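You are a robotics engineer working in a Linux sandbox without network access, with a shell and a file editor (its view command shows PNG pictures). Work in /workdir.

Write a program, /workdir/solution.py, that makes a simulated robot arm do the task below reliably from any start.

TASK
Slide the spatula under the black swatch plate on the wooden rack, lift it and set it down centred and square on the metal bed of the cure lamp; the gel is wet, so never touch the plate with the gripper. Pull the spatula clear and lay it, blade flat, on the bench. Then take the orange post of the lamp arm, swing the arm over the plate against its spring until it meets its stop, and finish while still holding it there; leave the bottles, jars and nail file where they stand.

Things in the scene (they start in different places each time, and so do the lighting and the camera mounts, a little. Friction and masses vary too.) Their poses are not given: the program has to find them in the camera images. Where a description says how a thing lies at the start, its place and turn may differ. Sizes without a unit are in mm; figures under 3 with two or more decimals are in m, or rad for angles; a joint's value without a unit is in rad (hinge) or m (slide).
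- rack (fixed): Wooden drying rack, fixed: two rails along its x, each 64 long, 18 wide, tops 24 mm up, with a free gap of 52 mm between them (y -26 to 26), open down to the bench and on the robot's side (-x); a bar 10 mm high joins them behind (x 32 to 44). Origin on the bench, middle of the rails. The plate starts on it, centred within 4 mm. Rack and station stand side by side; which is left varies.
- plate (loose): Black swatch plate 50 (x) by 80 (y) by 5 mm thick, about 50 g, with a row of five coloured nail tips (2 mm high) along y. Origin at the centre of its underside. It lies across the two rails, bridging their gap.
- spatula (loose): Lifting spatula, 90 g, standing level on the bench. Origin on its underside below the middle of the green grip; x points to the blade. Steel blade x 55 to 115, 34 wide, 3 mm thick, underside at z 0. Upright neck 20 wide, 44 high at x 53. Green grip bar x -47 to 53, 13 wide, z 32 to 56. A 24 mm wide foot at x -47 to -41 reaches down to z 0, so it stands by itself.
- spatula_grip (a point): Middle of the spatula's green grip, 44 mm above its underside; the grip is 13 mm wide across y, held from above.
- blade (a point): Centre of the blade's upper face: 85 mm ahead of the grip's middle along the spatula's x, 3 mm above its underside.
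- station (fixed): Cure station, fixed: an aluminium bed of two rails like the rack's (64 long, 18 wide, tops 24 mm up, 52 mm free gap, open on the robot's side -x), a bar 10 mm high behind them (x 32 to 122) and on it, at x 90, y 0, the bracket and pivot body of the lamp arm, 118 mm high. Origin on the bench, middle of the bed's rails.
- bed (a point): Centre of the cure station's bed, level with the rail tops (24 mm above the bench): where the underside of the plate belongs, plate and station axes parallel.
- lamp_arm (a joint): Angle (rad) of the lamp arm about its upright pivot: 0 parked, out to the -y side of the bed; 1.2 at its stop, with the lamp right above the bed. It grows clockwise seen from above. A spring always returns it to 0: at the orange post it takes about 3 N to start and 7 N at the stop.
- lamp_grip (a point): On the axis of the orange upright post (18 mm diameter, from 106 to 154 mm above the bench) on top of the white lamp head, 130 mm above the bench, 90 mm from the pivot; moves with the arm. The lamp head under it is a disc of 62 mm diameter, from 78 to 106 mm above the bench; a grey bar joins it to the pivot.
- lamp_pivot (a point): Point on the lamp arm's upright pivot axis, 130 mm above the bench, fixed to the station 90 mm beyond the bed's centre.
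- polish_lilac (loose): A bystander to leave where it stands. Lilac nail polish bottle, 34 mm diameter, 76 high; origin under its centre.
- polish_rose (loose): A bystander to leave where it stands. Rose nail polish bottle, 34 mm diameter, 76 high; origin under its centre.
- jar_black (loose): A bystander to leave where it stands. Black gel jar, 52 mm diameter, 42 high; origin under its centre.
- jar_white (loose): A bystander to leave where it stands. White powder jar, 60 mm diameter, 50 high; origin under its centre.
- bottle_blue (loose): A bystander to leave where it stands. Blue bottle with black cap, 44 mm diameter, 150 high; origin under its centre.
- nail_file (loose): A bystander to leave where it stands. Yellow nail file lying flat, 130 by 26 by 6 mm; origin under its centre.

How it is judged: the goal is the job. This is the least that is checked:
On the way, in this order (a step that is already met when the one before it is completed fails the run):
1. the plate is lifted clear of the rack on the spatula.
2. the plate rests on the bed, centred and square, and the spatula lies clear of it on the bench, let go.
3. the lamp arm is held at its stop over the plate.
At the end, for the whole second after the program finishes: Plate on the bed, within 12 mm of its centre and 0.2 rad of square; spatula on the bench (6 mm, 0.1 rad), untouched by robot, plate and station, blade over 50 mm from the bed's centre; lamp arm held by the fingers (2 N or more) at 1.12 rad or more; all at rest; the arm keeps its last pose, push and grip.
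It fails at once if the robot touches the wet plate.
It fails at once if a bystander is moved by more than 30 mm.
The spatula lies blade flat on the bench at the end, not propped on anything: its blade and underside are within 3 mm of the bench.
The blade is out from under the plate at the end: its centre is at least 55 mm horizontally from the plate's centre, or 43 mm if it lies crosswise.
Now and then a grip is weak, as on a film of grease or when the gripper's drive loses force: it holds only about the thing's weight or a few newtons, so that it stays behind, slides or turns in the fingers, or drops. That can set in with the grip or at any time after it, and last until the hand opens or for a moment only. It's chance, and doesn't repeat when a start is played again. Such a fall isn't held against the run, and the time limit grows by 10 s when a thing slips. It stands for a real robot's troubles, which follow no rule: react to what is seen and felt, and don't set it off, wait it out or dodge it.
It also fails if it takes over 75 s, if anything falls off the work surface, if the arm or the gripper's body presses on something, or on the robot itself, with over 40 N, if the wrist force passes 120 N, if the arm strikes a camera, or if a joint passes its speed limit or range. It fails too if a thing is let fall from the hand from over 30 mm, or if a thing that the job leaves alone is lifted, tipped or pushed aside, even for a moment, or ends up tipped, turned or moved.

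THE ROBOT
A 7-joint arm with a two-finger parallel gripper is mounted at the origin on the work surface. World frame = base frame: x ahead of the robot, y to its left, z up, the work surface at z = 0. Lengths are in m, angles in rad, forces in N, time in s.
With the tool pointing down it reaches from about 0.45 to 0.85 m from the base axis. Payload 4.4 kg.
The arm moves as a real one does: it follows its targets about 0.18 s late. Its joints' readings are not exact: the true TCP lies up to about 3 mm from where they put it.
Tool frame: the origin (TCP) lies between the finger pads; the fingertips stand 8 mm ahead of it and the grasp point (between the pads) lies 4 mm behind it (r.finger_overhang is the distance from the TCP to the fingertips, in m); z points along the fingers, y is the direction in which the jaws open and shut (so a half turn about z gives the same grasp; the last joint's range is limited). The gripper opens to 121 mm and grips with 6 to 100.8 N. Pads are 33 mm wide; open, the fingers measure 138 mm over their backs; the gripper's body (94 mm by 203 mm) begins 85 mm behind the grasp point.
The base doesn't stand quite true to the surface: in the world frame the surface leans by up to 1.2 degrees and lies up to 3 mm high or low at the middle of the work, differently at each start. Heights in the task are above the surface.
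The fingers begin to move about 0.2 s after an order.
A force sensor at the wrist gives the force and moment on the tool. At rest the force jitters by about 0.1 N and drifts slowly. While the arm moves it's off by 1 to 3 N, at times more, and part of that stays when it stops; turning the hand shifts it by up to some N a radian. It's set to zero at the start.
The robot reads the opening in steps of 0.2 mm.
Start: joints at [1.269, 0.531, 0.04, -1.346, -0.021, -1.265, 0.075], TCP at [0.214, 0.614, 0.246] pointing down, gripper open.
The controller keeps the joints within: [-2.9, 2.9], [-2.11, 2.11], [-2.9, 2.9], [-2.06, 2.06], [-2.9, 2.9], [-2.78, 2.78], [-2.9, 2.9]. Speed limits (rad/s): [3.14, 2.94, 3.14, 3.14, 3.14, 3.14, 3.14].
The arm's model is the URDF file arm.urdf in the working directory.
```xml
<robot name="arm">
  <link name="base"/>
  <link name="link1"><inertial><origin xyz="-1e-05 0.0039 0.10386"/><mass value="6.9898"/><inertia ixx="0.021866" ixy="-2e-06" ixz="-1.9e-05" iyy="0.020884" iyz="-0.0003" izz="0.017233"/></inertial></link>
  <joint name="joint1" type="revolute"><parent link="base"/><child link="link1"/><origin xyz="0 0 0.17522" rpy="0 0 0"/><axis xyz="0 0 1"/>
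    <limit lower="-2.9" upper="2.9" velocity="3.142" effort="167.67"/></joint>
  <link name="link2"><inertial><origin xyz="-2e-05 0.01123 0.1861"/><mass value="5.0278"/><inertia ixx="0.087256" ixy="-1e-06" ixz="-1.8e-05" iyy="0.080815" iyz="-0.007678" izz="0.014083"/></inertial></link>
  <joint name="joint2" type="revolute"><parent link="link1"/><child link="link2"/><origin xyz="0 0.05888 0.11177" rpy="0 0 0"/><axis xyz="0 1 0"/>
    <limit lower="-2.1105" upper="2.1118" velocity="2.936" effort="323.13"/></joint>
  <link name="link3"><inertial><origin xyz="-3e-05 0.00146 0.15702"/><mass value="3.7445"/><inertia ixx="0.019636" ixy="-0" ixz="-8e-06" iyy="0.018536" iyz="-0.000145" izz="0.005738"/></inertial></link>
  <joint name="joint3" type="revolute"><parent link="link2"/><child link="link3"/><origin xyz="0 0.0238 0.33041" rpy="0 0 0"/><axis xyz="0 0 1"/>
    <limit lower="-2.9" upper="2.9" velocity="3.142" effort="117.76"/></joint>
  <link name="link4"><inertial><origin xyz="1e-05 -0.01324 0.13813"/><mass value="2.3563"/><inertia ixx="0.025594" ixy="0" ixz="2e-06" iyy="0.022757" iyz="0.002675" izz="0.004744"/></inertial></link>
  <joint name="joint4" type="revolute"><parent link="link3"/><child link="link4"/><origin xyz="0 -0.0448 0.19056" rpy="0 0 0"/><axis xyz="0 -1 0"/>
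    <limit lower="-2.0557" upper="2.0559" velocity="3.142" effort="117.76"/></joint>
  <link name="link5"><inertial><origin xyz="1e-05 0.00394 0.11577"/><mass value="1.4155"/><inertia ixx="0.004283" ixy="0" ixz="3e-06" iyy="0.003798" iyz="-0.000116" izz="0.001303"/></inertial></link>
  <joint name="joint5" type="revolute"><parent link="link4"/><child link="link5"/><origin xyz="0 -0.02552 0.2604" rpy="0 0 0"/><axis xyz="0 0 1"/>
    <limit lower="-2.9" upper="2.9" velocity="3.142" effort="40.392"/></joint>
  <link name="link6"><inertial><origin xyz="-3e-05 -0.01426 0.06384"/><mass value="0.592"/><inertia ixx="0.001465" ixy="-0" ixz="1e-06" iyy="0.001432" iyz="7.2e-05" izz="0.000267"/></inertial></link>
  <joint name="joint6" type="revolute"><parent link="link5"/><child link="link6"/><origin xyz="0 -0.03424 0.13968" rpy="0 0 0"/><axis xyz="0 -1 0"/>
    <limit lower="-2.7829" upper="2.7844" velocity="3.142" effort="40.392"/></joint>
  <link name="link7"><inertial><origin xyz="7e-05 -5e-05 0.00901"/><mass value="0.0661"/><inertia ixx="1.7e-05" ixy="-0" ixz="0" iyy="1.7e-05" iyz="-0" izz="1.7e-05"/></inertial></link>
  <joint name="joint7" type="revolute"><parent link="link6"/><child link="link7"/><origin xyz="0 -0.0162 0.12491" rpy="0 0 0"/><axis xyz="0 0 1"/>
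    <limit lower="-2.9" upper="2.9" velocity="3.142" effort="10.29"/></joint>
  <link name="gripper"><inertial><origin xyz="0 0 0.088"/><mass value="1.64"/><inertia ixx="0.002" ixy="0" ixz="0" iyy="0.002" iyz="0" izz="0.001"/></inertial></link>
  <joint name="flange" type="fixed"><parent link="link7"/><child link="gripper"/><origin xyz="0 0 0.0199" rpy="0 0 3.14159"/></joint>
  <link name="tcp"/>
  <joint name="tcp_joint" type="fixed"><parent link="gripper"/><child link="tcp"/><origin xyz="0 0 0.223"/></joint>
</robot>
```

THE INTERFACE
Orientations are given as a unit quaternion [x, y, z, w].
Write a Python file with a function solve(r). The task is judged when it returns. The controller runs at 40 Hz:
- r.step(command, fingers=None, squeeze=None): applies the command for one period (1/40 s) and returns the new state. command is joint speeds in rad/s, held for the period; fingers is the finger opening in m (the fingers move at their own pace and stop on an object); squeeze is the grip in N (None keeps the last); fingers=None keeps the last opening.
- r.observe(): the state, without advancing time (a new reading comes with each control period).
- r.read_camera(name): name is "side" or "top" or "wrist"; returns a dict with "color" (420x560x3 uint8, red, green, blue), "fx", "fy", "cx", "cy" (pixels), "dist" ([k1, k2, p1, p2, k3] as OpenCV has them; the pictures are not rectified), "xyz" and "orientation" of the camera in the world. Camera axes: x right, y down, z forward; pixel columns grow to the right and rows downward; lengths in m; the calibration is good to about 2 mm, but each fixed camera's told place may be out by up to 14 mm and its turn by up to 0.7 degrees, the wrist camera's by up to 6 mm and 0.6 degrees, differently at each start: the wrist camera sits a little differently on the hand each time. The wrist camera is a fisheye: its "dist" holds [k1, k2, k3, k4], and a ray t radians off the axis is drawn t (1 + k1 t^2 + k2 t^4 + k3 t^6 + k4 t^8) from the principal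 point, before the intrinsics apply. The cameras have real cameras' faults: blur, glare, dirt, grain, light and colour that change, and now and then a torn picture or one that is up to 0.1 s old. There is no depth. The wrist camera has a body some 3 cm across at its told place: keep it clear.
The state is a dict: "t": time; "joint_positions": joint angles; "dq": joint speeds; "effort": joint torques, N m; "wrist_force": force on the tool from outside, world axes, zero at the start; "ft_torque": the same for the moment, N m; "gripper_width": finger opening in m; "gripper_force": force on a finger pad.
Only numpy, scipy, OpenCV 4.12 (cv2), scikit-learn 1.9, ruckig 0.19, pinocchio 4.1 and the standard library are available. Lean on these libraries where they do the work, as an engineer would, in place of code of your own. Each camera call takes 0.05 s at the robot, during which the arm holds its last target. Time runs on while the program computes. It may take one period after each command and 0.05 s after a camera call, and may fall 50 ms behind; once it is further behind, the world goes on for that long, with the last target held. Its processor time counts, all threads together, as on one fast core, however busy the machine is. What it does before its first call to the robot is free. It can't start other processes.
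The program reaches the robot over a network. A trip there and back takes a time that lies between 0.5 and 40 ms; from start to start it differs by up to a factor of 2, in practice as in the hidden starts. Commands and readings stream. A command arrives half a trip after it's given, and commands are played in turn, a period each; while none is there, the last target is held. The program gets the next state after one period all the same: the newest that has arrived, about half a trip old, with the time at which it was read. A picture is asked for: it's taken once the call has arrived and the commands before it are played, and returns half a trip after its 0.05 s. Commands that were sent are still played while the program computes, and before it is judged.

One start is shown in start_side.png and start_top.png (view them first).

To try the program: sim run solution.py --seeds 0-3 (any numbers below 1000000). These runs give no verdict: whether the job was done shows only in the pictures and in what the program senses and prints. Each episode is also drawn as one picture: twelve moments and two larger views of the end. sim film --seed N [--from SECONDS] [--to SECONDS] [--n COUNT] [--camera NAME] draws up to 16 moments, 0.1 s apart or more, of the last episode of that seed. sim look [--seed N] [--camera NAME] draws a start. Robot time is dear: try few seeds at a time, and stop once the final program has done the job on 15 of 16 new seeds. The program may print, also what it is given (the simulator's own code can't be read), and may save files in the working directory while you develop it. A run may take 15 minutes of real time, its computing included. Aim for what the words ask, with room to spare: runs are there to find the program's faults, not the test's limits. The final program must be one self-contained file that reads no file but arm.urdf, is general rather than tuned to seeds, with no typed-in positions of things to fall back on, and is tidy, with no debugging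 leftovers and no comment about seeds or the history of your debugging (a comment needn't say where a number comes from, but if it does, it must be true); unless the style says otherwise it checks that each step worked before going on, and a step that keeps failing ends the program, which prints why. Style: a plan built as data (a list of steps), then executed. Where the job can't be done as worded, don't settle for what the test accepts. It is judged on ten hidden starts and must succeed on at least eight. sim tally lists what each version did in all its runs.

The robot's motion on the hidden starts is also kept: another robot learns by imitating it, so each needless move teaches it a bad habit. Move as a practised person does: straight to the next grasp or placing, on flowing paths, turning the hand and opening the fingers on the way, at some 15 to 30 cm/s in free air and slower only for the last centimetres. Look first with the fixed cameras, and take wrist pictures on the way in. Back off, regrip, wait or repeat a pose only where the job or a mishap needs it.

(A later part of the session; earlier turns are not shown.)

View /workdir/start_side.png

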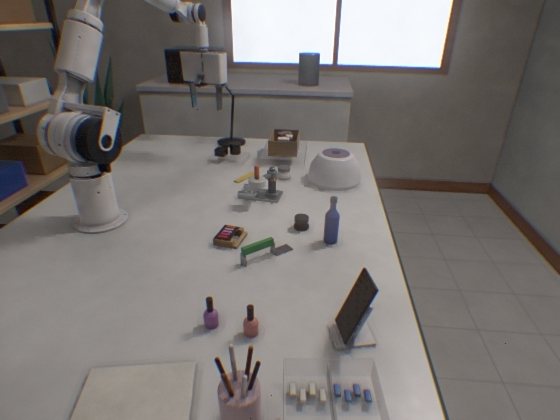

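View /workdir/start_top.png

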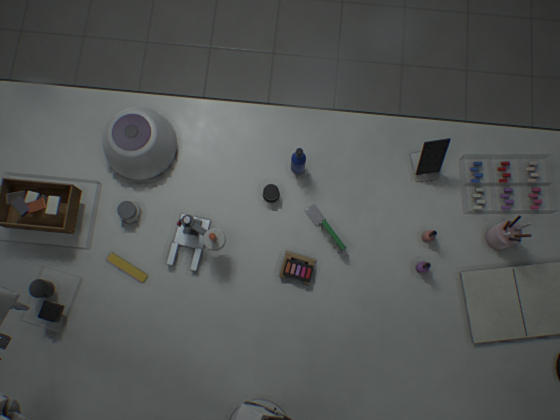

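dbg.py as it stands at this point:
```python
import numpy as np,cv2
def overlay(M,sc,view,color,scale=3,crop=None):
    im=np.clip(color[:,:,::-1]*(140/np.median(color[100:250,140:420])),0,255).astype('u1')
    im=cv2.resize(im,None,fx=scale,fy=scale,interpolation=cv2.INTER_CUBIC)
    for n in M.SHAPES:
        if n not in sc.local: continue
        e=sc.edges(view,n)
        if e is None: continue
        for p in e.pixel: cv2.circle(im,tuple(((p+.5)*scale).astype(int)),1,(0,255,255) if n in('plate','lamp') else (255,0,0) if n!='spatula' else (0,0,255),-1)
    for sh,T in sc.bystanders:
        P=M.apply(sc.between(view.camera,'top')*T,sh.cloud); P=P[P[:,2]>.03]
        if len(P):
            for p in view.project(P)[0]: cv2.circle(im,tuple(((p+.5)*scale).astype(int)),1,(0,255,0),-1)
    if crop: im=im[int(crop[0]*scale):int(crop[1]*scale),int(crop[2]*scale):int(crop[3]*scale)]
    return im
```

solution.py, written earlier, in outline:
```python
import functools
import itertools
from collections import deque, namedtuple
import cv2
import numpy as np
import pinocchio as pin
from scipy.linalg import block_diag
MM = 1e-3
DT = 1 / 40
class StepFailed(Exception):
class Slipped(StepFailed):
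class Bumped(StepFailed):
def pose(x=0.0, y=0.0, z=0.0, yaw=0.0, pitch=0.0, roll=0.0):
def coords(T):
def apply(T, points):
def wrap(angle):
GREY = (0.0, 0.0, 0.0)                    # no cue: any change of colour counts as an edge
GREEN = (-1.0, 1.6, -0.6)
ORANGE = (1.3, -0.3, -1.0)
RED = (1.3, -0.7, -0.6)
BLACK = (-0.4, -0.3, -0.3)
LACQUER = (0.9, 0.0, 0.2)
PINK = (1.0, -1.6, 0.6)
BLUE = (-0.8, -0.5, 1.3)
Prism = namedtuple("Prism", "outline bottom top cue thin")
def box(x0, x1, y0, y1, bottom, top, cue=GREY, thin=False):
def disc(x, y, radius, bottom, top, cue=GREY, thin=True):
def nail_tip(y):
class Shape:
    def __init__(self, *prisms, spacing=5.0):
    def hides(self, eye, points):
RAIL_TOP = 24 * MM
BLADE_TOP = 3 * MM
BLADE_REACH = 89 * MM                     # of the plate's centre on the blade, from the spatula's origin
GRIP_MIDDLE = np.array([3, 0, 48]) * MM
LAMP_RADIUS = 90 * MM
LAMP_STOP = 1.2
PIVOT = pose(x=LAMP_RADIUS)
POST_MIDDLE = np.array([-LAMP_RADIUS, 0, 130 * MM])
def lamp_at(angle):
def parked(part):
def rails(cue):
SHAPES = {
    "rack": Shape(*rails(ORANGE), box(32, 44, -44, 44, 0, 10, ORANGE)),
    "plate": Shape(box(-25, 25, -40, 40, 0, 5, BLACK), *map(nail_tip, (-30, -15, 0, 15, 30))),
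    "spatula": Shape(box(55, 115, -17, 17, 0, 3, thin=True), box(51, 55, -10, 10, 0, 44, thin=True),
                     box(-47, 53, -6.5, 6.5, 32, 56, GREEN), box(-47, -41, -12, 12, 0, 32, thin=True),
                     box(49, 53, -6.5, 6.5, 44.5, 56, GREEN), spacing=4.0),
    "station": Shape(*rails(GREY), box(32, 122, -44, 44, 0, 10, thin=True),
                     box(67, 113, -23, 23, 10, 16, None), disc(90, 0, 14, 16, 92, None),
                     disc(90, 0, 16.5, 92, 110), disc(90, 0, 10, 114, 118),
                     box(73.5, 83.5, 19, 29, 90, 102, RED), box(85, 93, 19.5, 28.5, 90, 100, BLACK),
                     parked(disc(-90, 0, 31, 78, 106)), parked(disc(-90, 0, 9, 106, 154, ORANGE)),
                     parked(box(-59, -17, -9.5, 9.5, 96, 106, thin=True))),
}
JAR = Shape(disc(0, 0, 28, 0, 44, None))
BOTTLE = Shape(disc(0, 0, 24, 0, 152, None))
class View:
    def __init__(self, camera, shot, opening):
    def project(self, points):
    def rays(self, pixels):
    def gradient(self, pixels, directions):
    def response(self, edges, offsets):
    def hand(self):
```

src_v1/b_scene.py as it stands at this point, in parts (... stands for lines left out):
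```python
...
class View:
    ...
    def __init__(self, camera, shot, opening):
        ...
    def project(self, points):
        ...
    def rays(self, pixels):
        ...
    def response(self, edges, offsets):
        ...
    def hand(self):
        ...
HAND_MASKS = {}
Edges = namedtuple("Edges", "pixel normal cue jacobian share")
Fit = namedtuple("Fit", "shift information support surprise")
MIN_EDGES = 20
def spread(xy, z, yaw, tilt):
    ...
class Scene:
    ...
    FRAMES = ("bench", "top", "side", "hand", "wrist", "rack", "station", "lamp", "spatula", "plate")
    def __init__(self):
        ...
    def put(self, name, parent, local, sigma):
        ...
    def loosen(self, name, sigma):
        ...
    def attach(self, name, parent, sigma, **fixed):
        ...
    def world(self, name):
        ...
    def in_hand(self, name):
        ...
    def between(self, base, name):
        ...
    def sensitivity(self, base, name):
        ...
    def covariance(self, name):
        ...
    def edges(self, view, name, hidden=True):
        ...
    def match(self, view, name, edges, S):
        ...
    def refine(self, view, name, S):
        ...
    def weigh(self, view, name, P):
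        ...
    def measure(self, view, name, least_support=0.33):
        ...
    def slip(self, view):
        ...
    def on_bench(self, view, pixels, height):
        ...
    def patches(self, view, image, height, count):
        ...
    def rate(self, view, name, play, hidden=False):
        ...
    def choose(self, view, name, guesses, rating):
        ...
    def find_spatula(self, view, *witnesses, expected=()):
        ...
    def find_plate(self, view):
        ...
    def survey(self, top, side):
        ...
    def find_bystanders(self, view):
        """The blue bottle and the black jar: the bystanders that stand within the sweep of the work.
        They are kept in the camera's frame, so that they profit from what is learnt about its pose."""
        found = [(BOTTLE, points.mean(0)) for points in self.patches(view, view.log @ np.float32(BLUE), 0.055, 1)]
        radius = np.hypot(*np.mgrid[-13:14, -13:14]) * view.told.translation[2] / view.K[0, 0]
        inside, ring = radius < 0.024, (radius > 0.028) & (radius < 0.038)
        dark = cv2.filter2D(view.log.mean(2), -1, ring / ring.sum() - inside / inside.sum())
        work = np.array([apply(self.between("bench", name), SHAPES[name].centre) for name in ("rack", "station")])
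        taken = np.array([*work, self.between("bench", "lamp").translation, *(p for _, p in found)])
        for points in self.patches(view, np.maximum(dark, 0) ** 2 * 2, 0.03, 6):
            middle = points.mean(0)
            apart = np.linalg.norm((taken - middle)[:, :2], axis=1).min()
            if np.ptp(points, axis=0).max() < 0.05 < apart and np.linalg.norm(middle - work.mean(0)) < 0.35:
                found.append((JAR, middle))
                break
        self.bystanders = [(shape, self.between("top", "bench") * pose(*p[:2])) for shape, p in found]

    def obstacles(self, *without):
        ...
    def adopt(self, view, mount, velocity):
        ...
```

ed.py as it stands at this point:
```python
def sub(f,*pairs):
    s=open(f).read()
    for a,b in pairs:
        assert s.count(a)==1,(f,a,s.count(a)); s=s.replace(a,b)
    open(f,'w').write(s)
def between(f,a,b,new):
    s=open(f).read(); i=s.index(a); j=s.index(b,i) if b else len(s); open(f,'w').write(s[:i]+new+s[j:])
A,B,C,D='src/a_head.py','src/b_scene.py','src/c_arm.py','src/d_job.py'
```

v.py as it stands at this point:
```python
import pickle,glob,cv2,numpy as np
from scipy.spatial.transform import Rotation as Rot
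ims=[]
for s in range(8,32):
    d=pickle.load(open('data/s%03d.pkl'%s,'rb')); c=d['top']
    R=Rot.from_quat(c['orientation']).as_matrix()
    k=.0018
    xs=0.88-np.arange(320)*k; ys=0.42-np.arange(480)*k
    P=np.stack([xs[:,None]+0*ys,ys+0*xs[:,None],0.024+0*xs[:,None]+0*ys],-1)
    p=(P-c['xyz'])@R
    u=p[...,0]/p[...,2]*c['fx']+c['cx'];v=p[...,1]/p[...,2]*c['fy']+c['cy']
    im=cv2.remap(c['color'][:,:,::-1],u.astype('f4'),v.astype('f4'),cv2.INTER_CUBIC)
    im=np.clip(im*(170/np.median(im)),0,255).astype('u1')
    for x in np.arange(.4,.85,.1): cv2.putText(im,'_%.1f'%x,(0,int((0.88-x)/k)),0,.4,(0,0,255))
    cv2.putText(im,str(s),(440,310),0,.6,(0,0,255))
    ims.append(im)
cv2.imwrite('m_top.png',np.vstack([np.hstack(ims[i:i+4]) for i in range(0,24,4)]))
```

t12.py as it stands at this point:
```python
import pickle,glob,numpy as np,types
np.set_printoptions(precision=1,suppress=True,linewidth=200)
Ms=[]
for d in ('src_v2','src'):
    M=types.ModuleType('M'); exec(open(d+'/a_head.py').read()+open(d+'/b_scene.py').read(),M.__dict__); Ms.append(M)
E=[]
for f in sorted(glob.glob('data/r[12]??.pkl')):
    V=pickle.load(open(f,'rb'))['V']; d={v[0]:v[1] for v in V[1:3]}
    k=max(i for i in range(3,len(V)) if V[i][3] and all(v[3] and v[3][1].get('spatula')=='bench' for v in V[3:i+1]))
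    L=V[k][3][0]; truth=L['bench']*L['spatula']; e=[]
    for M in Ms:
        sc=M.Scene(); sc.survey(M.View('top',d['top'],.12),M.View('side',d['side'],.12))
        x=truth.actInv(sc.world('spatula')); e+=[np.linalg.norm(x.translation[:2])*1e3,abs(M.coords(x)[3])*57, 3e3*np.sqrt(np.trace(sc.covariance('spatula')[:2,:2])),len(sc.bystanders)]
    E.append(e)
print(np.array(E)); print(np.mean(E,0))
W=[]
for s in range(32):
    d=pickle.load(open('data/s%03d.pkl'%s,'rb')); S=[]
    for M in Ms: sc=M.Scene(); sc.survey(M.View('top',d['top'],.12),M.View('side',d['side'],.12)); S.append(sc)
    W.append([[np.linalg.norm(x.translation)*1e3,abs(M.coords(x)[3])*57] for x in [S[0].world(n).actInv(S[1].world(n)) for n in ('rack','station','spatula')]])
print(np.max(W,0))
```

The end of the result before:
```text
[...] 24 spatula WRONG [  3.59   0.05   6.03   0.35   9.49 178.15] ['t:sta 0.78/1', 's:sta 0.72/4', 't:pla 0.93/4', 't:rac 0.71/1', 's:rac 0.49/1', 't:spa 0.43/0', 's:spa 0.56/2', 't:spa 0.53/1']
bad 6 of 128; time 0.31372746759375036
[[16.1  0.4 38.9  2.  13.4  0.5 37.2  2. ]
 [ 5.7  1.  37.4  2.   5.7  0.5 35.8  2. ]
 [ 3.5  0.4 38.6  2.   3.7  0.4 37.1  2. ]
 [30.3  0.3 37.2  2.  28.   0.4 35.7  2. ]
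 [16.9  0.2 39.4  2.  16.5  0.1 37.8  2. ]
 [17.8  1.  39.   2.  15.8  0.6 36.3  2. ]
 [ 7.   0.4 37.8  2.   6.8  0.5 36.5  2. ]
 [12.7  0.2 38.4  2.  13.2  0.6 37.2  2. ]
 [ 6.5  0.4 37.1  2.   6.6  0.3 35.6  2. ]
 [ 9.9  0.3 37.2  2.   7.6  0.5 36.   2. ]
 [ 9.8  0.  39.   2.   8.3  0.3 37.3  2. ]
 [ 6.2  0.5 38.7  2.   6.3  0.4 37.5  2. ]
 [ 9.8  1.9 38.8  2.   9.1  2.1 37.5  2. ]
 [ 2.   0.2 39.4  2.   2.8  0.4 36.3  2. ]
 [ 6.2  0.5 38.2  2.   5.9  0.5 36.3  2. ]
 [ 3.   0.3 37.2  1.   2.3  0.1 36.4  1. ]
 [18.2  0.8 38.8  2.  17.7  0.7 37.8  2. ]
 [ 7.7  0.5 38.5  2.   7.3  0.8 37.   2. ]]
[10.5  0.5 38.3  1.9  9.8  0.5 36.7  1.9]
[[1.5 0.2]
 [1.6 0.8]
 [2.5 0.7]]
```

```bash
cd /workdir && cat src/[a-d]_*.py > solution.py; cat > t13.py <<'E'
import pickle,glob,numpy as np,cv2
import solution as M
from dbg import *
np.set_printoptions(precision=3,suppress=True,linewidth=200)
V=pickle.load(open('data/r115.pkl','rb'))['V']; d={v[0]:v[1] for v in V[1:3]}
op=M.Scene.patches
def p(self,v,im,h,c):
    r=op(self,v,im,h,c)
    if h==0.03:
        cv2.imwrite('x.png',np.clip(im*300,0,255)); print([(x.mean(0)[:2],np.ptp(x,axis=0).max()) for x in r])
    return r
M.Scene.patches=p
v=M.View('top',d['top'],.12);sc=M.Scene(); sc.survey(v,M.View('side',d['side'],.12))
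print(sc.local['station'].translation,(sc.local['station']*M.PIVOT).translation)
cv2.imwrite('m.png',np.hstack([overlay(M,sc,v,d['top']['color'],3,(110,310,160,410)),cv2.resize(cv2.imread('x.png')[110:310,160:410],None,fx=3,fy=3)]))
E
python t13.py
```

View /workdir/m.png

```text
[(array([ 0.787, -0.414]), np.float64(0.015687634853268184)), (array([ 0.812, -0.029]), np.float64(0.012611554619241572))]
[ 0.575  0.109 -0.   ] [ 0.665  0.105 -0.   ]
[ WARN:0@0.610] global loadsave.cpp:1063 imwrite_ Unsupported depth image for selected encoder is fallbacked to CV_8U.
```

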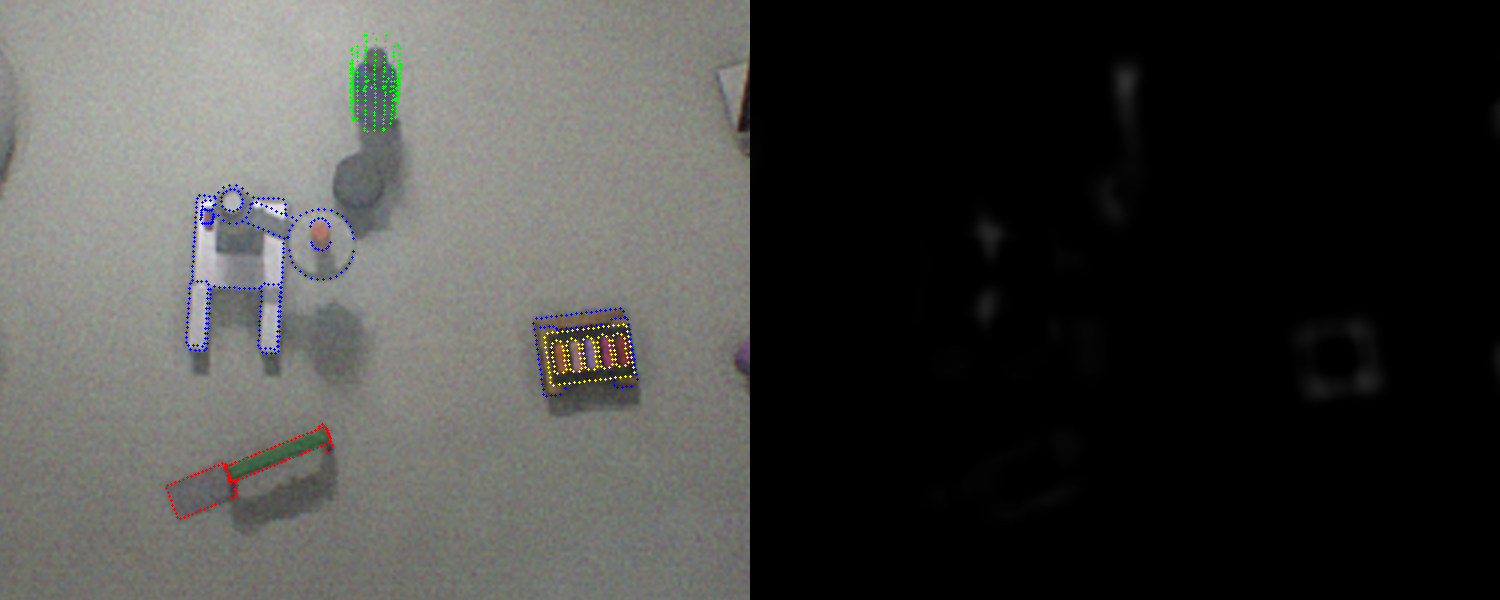

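```bash
cd /workdir && python - <<'E'
from ed import *
between(B,'        radius = np.hypot(*np.mgrid','        work = np.array','''        # The jar shows as a round rim, darker inside, however faint.
        offsets = np.mgrid[-13:14, -13:14][::-1]
        radius = np.maximum(np.hypot(*offsets), 1)
        rim = np.exp(-(radius - 0.0275 * view.K[0, 0] / view.told.translation[2]) ** 2)
        slope = np.array([g.mean(2) for g in view.slope])
        slope /= np.hypot(*slope) + 0.03
        dark = sum(cv2.filter2D(g, -1, rim * offset / radius / rim.sum()) for g, offset in zip(slope, offsets))
''')
sub(B,("np.maximum(dark, 0) ** 2 * 2, 0.03, 6)","np.maximum(dark, 0) ** 2 * 2, 0.03, 6)"))
E
cat > t14.py <<'E'
import pickle,glob,numpy as np,types
np.set_printoptions(precision=2,suppress=True,linewidth=200)
Ms=[]
for d in ('src_v2','src'):
    M=types.ModuleType('M'); exec(open(d+'/a_head.py').read()+open(d+'/b_scene.py').read(),M.__dict__); Ms.append(M)
op=M.Scene.patches; pk=[]
def p(self,v,im,h,c):
    r=op(self,v,im,h,c)
    if h==0.03:
        import cv2; b=cv2.GaussianBlur(im,(0,0),1.2); pk.clear()
        for x in r:
            u=v.project(M.apply(self.between('top','bench'),x))[0].round().astype(int); pk.append(b[u[:,1],u[:,0]].max())
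    return r
M.Scene.patches=p
sets=[('s%d'%s,pickle.load(open('data/s%03d.pkl'%s,'rb'))) for s in range(32)]
for f in sorted(glob.glob('data/r[12]??.pkl')):
    V=pickle.load(open(f,'rb'))['V']; sets.append((f[5:-4],{v[0]:v[1] for v in V[1:3]}))
for n,d in sets:
    o=[]
    for M in Ms:
        sc=M.Scene(); sc.survey(M.View('top',d['top'],.12),M.View('side',d['side'],.12))
        o.append([(sc.between('bench','top')*T).translation[:2]*1e3 for s,T in sc.bystanders if s is M.JAR])
    print(n,np.round(o[1]),np.round(np.array(o[1])-o[0]) if o[0] and o[1] else None,np.array(pk))
E
python t14.py
```

```text
s0 [[717.  -4.]] [[-2. -2.]] [0.76 0.36 0.31 0.29 0.28 0.25]
s1 [[728.   6.]] [[-8.  0.]] [0.95 0.55 0.33 0.4  0.31 0.3 ]
s2 [[734.  -2.]] [[-2.  0.]] [1.03 0.54 0.43 0.49 0.37 0.33]
s3 [[714.  45.]] [[0. 0.]] [0.84 0.47 0.38 0.31 0.3  0.28]
s4 [[702. -21.]] [[-0. -1.]] [0.94 0.61 0.4  0.35 0.34 0.34]
s5 [[683.  26.]] [[-1.  0.]] [0.9  0.4  0.38 0.38 0.51 0.42]
s6 [[734.  48.]] [[-1.  1.]] [0.97 0.61 0.44 0.45 0.34 0.34]
s7 [[697.  -9.]] [[3. 1.]] [0.9  0.48 0.4  0.4  0.33 0.3 ]
s8 [[699.  25.]] [[-0.  1.]] [0.96 0.47 0.45 0.36 0.36 0.35]
s9 [[730.  19.]] [[-0.  0.]] [0.93 0.43 0.37 0.35 0.33 0.38]
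s10 [[688.  -3.]] [[-1. -0.]] [0.97 0.6  0.47 0.38 0.29 0.28]
s11 [[676. -13.]] [[-1.  1.]] [0.88 0.68 0.4  0.38 0.3  0.26]
s12 [[703.  -7.]] [[-2.  1.]] [0.94 0.44 0.39 0.38 0.29 0.27]
s13 [[691.  23.]] [[-1. -1.]] [0.95 0.41 0.38 0.37 0.32 0.32]
s14 [[673.  52.]] [[-1.  0.]] [0.91 0.46 0.42 0.39 0.38 0.37]
s15 [[751.  16.]] [[2. 1.]] [0.83 0.46 0.44 0.36 0.32 0.32]
s16 [[714. -34.]] [[-0.  2.]] [0.97 0.56 0.41 0.36 0.3  0.28]
s17 [[672.  55.]] [[-0. -1.]] [0.97 0.47 0.37 0.34 0.3  0.35]
s18 [[675.  41.]] [[-1. -1.]] [0.96 0.42 0.35 0.32 0.32 0.3 ]
s19 [[711. -13.]] [[-0.  1.]] [0.93 0.42 0.41 0.41 0.4  0.37]
s20 [[687. -16.]] [[-1.  0.]] [0.93 0.35 0.31 0.3  0.29 0.26]
s21 [[743.  34.]] [[-1. -1.]] [0.93 0.45 0.41 0.4  0.38 0.33]
s22 [[699. -17.]] [[ 4. -1.]] [0.83 0.51 0.48 0.41 0.39 0.34]
s23 [[721.  -4.]] [[1. 0.]] [0.82 0.44 0.41 0.4  0.32 0.27]
s24 [[721. -13.]] [[ 1. -0.]] [0.99 0.48 0.47 0.39 0.34 0.31]
s25 [[670. -25.]] [[1. 0.]] [0.95 0.45 0.48 0.43 0.31 0.31]
s26 [[704.  24.]] [[1. 0.]] [0.96 0.6  0.4  0.37 0.36 0.35]
s27 [[703.  30.]] [[2. 0.]] [0.88 0.37 0.37 0.33 0.32 0.3 ]
s28 [[668.  12.]] [[-0. -1.]] [0.96 0.52 0.43 0.42 0.42 0.39]
s29 [[652.  26.]] [[-1. -1.]] [0.92 0.55 0.47 0.41 0.35 0.47]
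s30 [[676.  11.]] [[-3.  1.]] [0.94 0.46 0.43 0.39 0.38 0.32]
s31 [[754.   0.]] [[-3. -1.]] [0.78 0.76 0.46 0.42 0.35 0.3 ]
r100 [[719.  52.]] [[-1.  2.]] [0.98 0.53 0.43 0.34 0.3  0.29]
r101 [[727. -34.]] [[ 2. -0.]] [0.81 0.58 0.42 0.4  0.33 0.33]
r102 [[713.  38.]] [[-1.  1.]] [0.92 0.52 0.4  0.31 0.3  0.25]
r103 [[688.  51.]] [[-4. -3.]] [0.9  0.5  0.33 0.33 0.3  0.28]
r104 [[682.  28.]] [[0. 0.]] [1.01 0.49 0.44 0.45 0.41 0.36]
r105 [[688.  35.]] [[-1. -2.]] [0.85 0.51 0.45 0.36 0.45 0.33]
r106 [[690. -43.]] [[-0. -1.]] [0.94 0.43 0.42 0.38 0.37 0.37]
r107 [[725.  -2.]] [[-0. -0.]] [0.92 0.6  0.42 0.42 0.34 0.32]
r108 [[679. -13.]] [[3. 2.]] [0.67 0.5  0.38 0.31 0.29 0.27]
r109 [[730.  46.]] [[1. 6.]] [0.45 0.41 0.38 0.38 0.36 0.35]
r110 [[ 663. -131.]] [[ 2. -4.]] [0.84 0.42 0.4  0.38 0.36 0.32]
r111 [[677.  22.]] [[-1.  1.]] [0.98 0.82 0.48 0.33 0.29 0.28]
r112 [[717. -34.]] [[-2. -0.]] [0.81 0.49 0.42 0.34 0.33 0.31]
r113 [[738. -15.]] [[-1. -0.]] [0.89 0.34 0.31 0.3  0.3  0.36]
r114 [[731.  16.]] [[-1. -1.]] [0.92 0.55 0.41 0.39 0.34 0.28]
r115 [[695. -14.]] None [0.38 0.35 0.3  0.3  0.36 0.24]
r116 [[684.  12.]] [[-0. -1.]] [0.88 0.46 0.32 0.32 0.3  0.27]
r117 [[682.  21.]] [[1. 1.]] [0.9  0.53 0.46 0.44 0.41 0.33]
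```

```bash
cd /workdir && cat src/[a-d]_*.py > solution.py && awk 'length>120{print FNR": "length}' solution.py; md5sum solution.py; f(){ sim run solution.py --seeds $1 | grep -v "printed:" | sed 's/(forces smoothed.*limit)//'; }; f 204; f 300-303; f 304-307
```

```text
b934bbca9b29bcd8ba6c7f382f6d8817  solution.py
seed 204: ran (23.04 s, 0.43 s of it while the program computed)
  peaks : {'wrist_N': 13.45, 'joint_speed': 0.49}
    21.7 s: done
seed 204 drawn, picture: /workdir/pics/film_83_204.png
1 run
seed 300: ran (23.88 s, 0.42 s of it while the program computed)
  peaks : {'wrist_N': 11.44, 'joint_speed': 0.44}
    22.6 s: done
seed 301: ran (21.94 s, 0.39 s of it while the program computed)
  peaks : {'wrist_N': 17.06, 'joint_speed': 0.49}
    20.6 s: done
seed 302: ran (22.69 s, 0.38 s of it while the program computed)
  peaks : {'wrist_N': 14.68, 'joint_speed': 0.49}
    21.4 s: done
seed 303: ran (21.72 s, 0.35 s of it while the program computed)
  peaks : {'wrist_N': 15.67, 'joint_speed': 0.5}
    20.4 s: done
seed 300 drawn, picture: /workdir/pics/film_87_300.png
seed 301 drawn, picture: /workdir/pics/film_87_301.png
seed 302 drawn, picture: /workdir/pics/film_87_302.png
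seed 303 drawn, picture: /workdir/pics/film_87_303.png
4 run
seed 304: ran (22.65 s, 0.38 s of it while the program computed)
  peaks : {'wrist_N': 13.22, 'joint_speed': 0.49}
    21.3 s: done
seed 305: ran (22.61 s, 0.38 s of it while the program computed)
  peaks : {'wrist_N': 12.11, 'joint_speed': 0.5}
    21.3 s: done
seed 306: ran (21.87 s, 0.33 s of it while the program computed)
  peaks : {'wrist_N': 14.2, 'joint_speed': 0.5}
    20.6 s: done
seed 307: ran (24.17 s, 0.39 s of it while the program computed)
  peaks : {'wrist_N': 13.1, 'joint_speed': 0.5}
    13.5 s: could not lay the spatula down: the spatula moved in the hand
    22.9 s: done
seed 304 drawn, picture: /workdir/pics/film_91_304.png
seed 305 drawn, picture: /workdir/pics/film_91_305.png
seed 306 drawn, picture: /workdir/pics/film_91_306.png
seed 307 drawn, picture: /workdir/pics/film_91_307.png
4 run
```

View /workdir/pics/film_91_307.png

```bash
cd /workdir && sim film --seed 307 --from 11.5 --to 17.5 --n 12 --camera wrist
```

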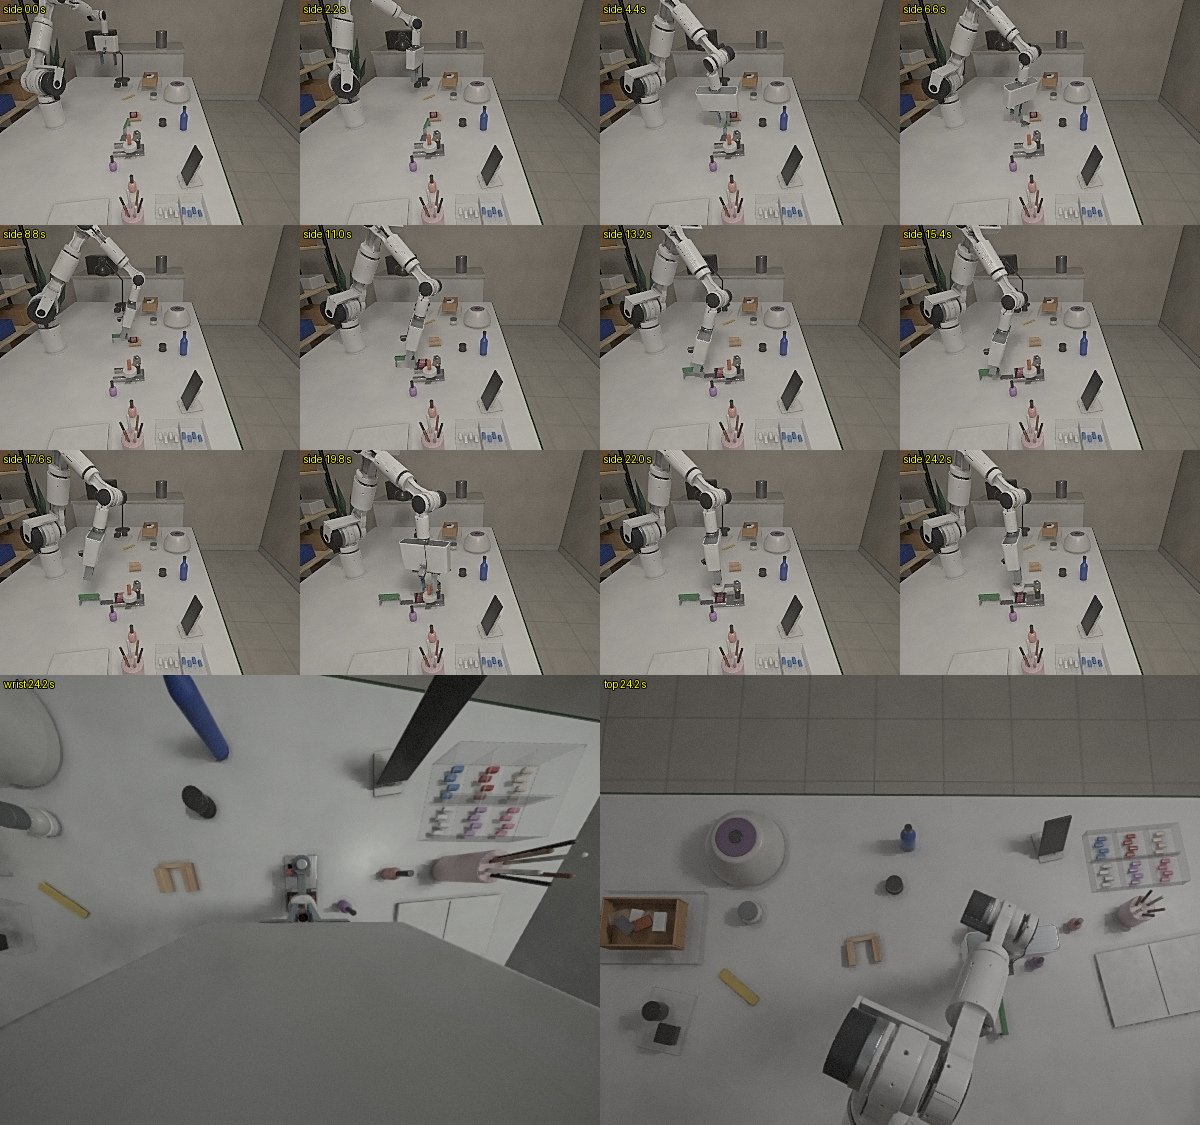

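```text
picture: /workdir/pics/part_2_307.png
```

View /workdir/pics/part_2_307.png

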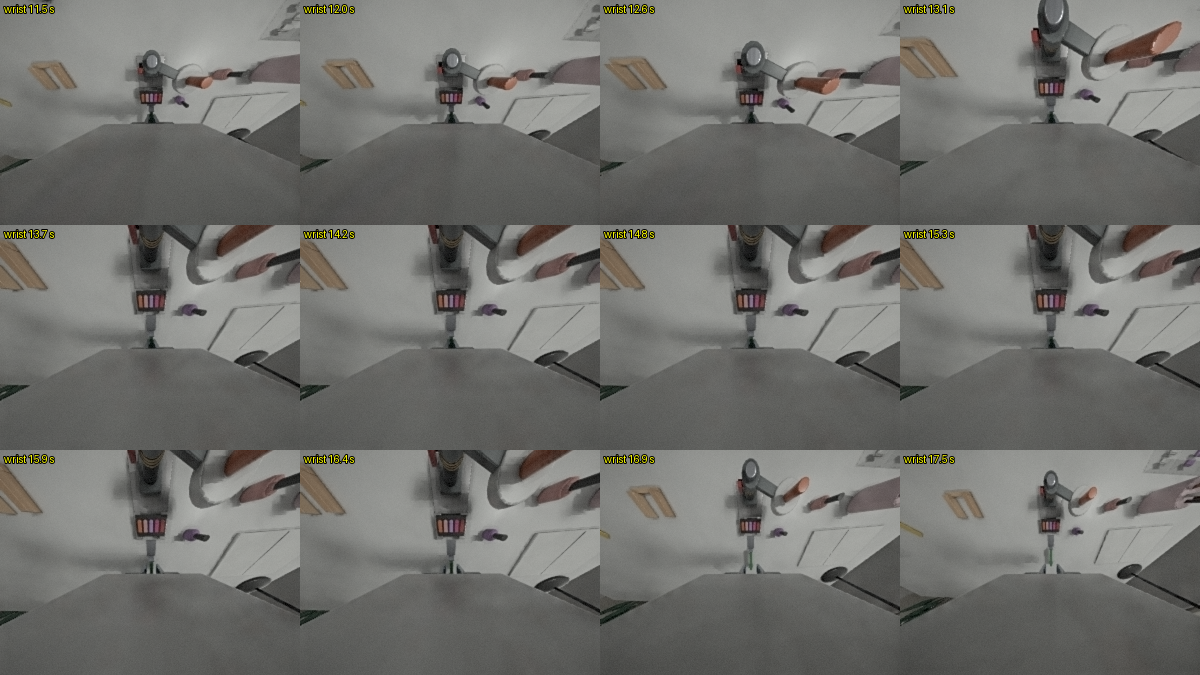

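```bash
cd /workdir; f(){ sim run solution.py --seeds $1 | grep -v "printed:" | sed 's/(forces smoothed.*limit)//'; }; f 308-311; f 312-315; sim tally | tail -4
python - <<'E'
import cv2,glob,numpy as np
ims=[]
for s in range(300,316):
    im=cv2.imread(sorted(glob.glob('/workdir/pics/film_*_%d.png'%s))[-1])
    c=cv2.resize(im[450+85:450+185,900+70:900+200],None,fx=3.6,fy=3.6,interpolation=cv2.INTER_CUBIC); cv2.putText(c,str(s),(5,25),0,.8,(0,0,255),2); ims.append(c)
cv2.imwrite('/workdir/m.png',np.vstack([np.hstack(ims[i:i+4]) for i in range(0,16,4)]))
E
```

View /workdir/m.png

```text
seed 308: ran (21.59 s, 0.38 s of it while the program computed)
  peaks : {'wrist_N': 18.23, 'joint_speed': 0.5}
    20.3 s: done
seed 309: ran (20.86 s, 0.35 s of it while the program computed)
  peaks : {'wrist_N': 15.35, 'joint_speed': 0.5}
    19.6 s: done
seed 310: ran (24.14 s, 0.39 s of it while the program computed)
  peaks : {'wrist_N': 13.71, 'joint_speed': 0.49}
    22.8 s: done
seed 311: ran (20.57 s, 0.33 s of it while the program computed)
  peaks : {'wrist_N': 17.23, 'joint_speed': 0.5}
    19.3 s: done
seed 308 drawn, picture: /workdir/pics/film_95_308.png
seed 309 drawn, picture: /workdir/pics/film_95_309.png
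seed 310 drawn, picture: /workdir/pics/film_95_310.png
seed 311 drawn, picture: /workdir/pics/film_95_311.png
4 run
seed 312: ran (23.37 s, 0.39 s of it while the program computed)
  peaks : {'wrist_N': 10.8, 'joint_speed': 0.47}
    22.1 s: done
seed 313: ran (21.67 s, 0.37 s of it while the program computed)
  peaks : {'wrist_N': 12.83, 'joint_speed': 0.51}
    20.4 s: done
seed 314: ran (10.27 s, 0.56 s of it while the program computed)
  peaks : {'wrist_N': 1.05, 'joint_speed': 0.12}
    0.2 s: could not take the spatula: there is no room to grip the spatula
    6.7 s: could not take the spatula: there is no room to grip the spatula
    7.8 s: could not take the spatula: there is no room to grip the spatula
    8.9 s: could not take the spatula: there is no room to grip the spatula
    giving up: failed 4 times to take the spatula
seed 315: ran (26.52 s, 0.34 s of it while the program computed)
  peaks : {'wrist_N': 19.28, 'joint_speed': 0.51}
    5.4 s: could not slide the blade under the plate: the grip gave way
    25.2 s: done
seed 312 drawn, picture: /workdir/pics/film_99_312.png
seed 313 drawn, picture: /workdir/pics/film_99_313.png
seed 314 drawn, picture: /workdir/pics/film_99_314.png
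seed 315 drawn, picture: /workdir/pics/film_99_315.png
4 run
version 17, dev.py: 1 runs, on seeds 116; peak wrist force 16 N, highest fall 0 mm, largest shift of a thing to be left alone 0 mm
version 18, dev.py: 1 runs, on seeds 117; peak wrist force 16 N, highest fall 11 mm, largest shift of a thing to be left alone 0 mm
version 19, solution.py: 8 runs, on seeds 200-207; peak wrist force 18 N, highest fall 0 mm, largest shift of a thing to be left alone 0 mm
version 20, solution.py as it stands: 17 runs, on seeds 204,300-315; peak wrist force 19 N, highest fall 0 mm, largest shift of a thing to be left alone 0 mm
```

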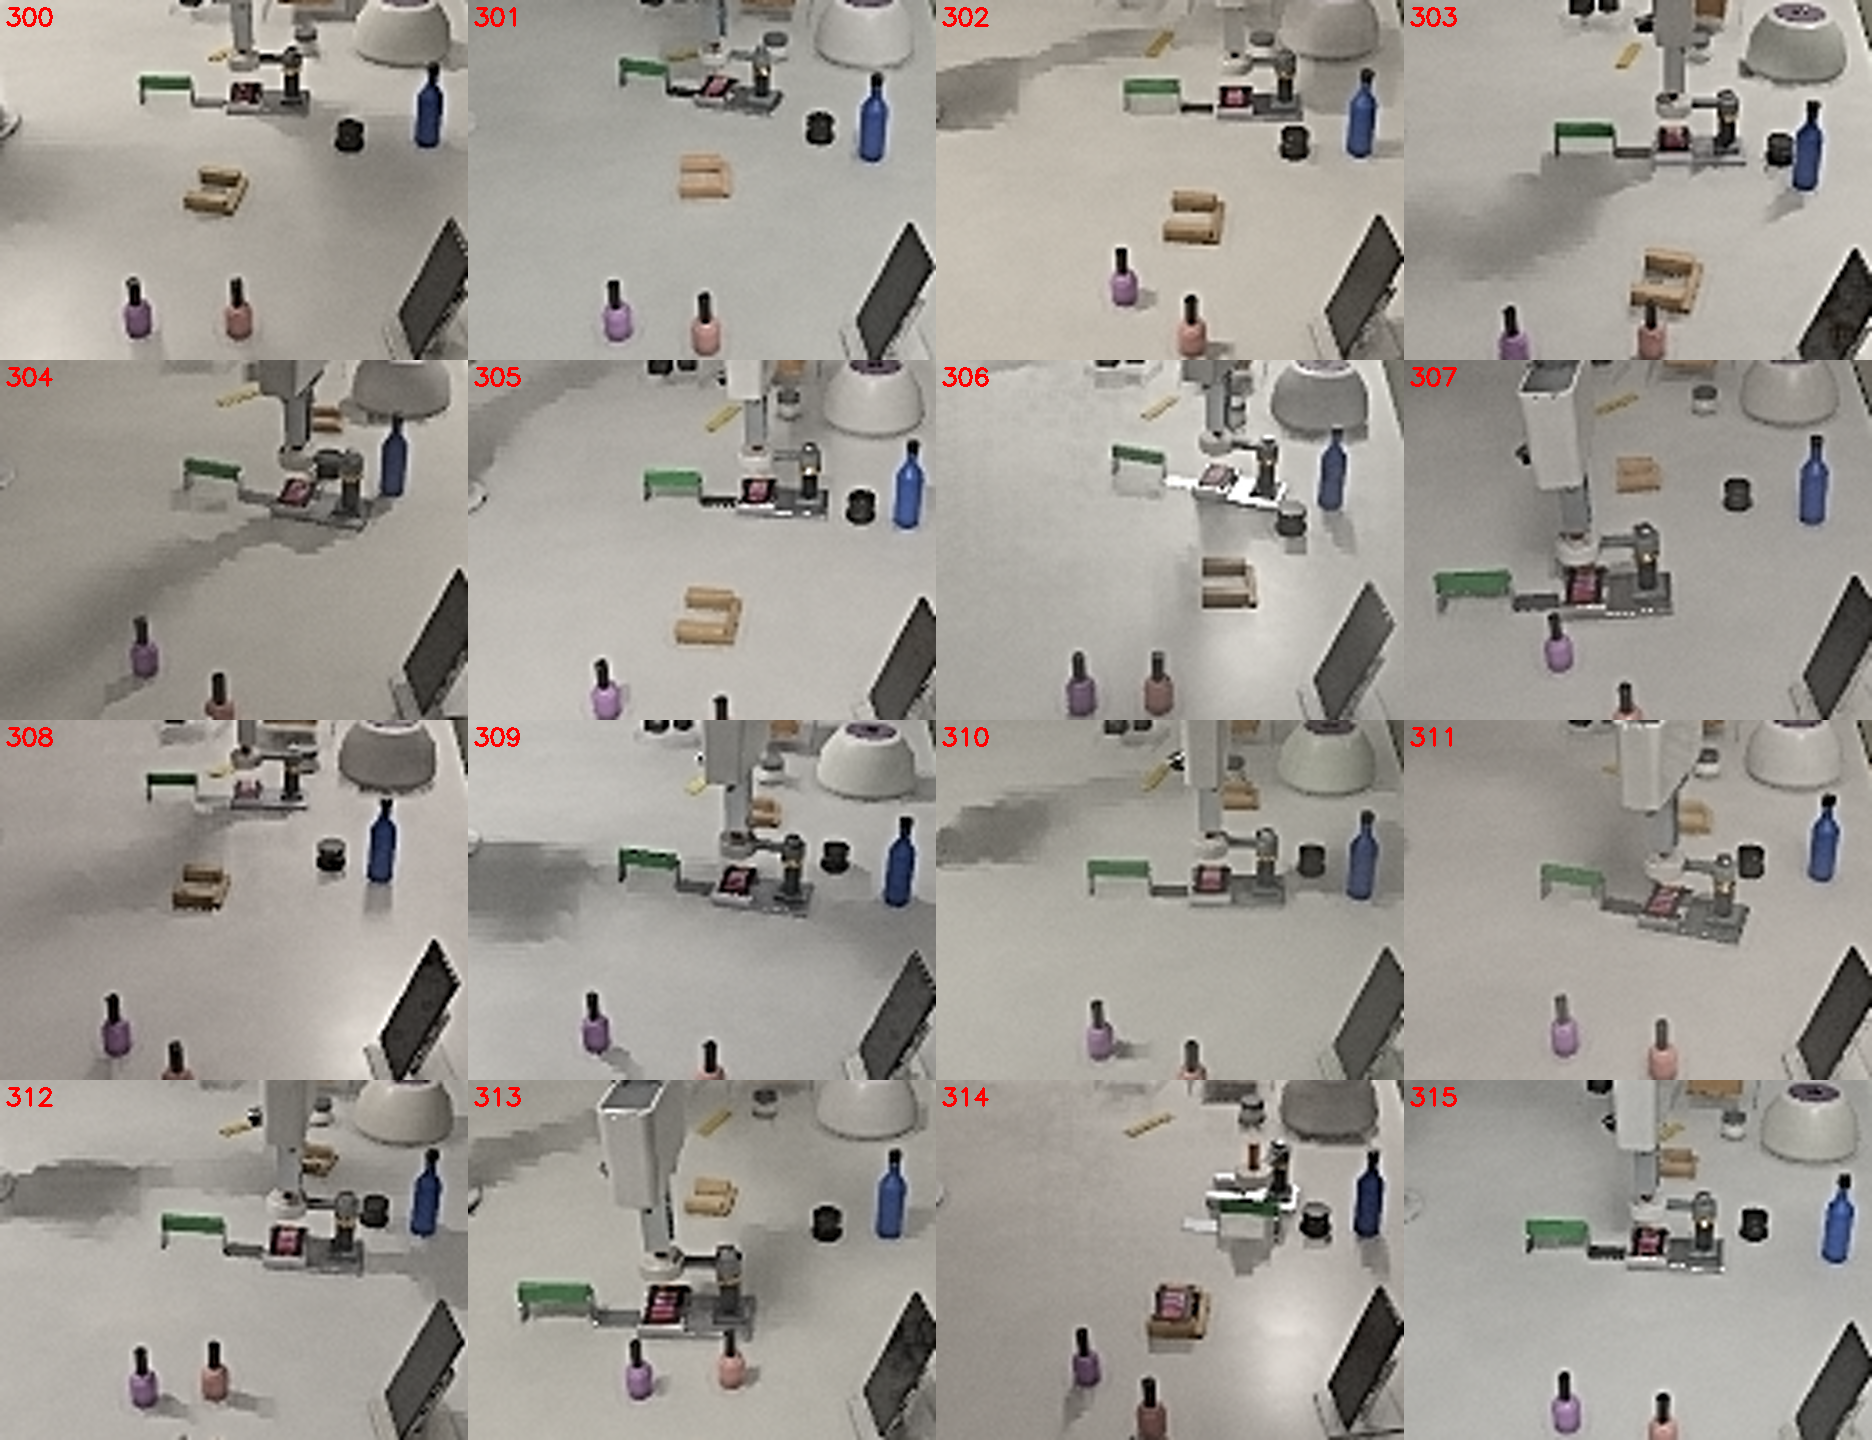

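View /workdir/pics/film_99_314.png

```bash
cd /workdir && md5sum solution.py; wc -l solution.py; grep -nE "seed|debug|pickle|open\(\"|print\(" solution.py; grep -n "^import\|^from" solution.py
```

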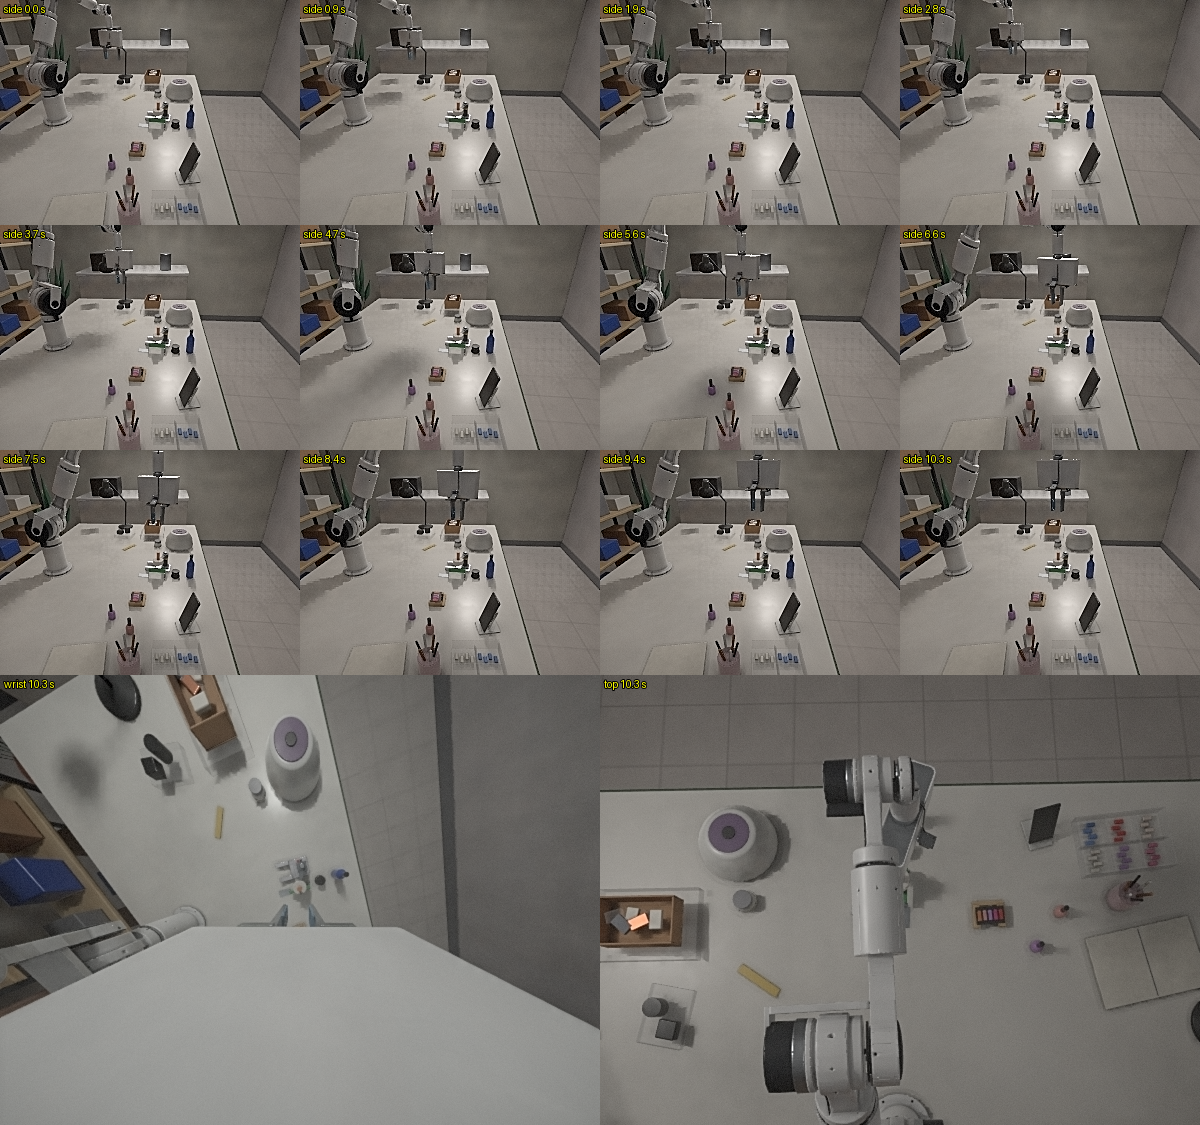

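```text
b934bbca9b29bcd8ba6c7f382f6d8817  solution.py
1498 solution.py
1490:            print(f"{job.arm.state['t']:.1f} s: done")
1493:            print(f"{job.arm.state['t']:.1f} s: could not {step.name}: {why}")
1497:                print(f"giving up: failed {TRIES} times to {step.name}")
9:import functools
10:import itertools
11:from collections import deque, namedtuple
13:import cv2
14:import numpy as np
15:import pinocchio as pin
16:from scipy.linalg import block_diag
```

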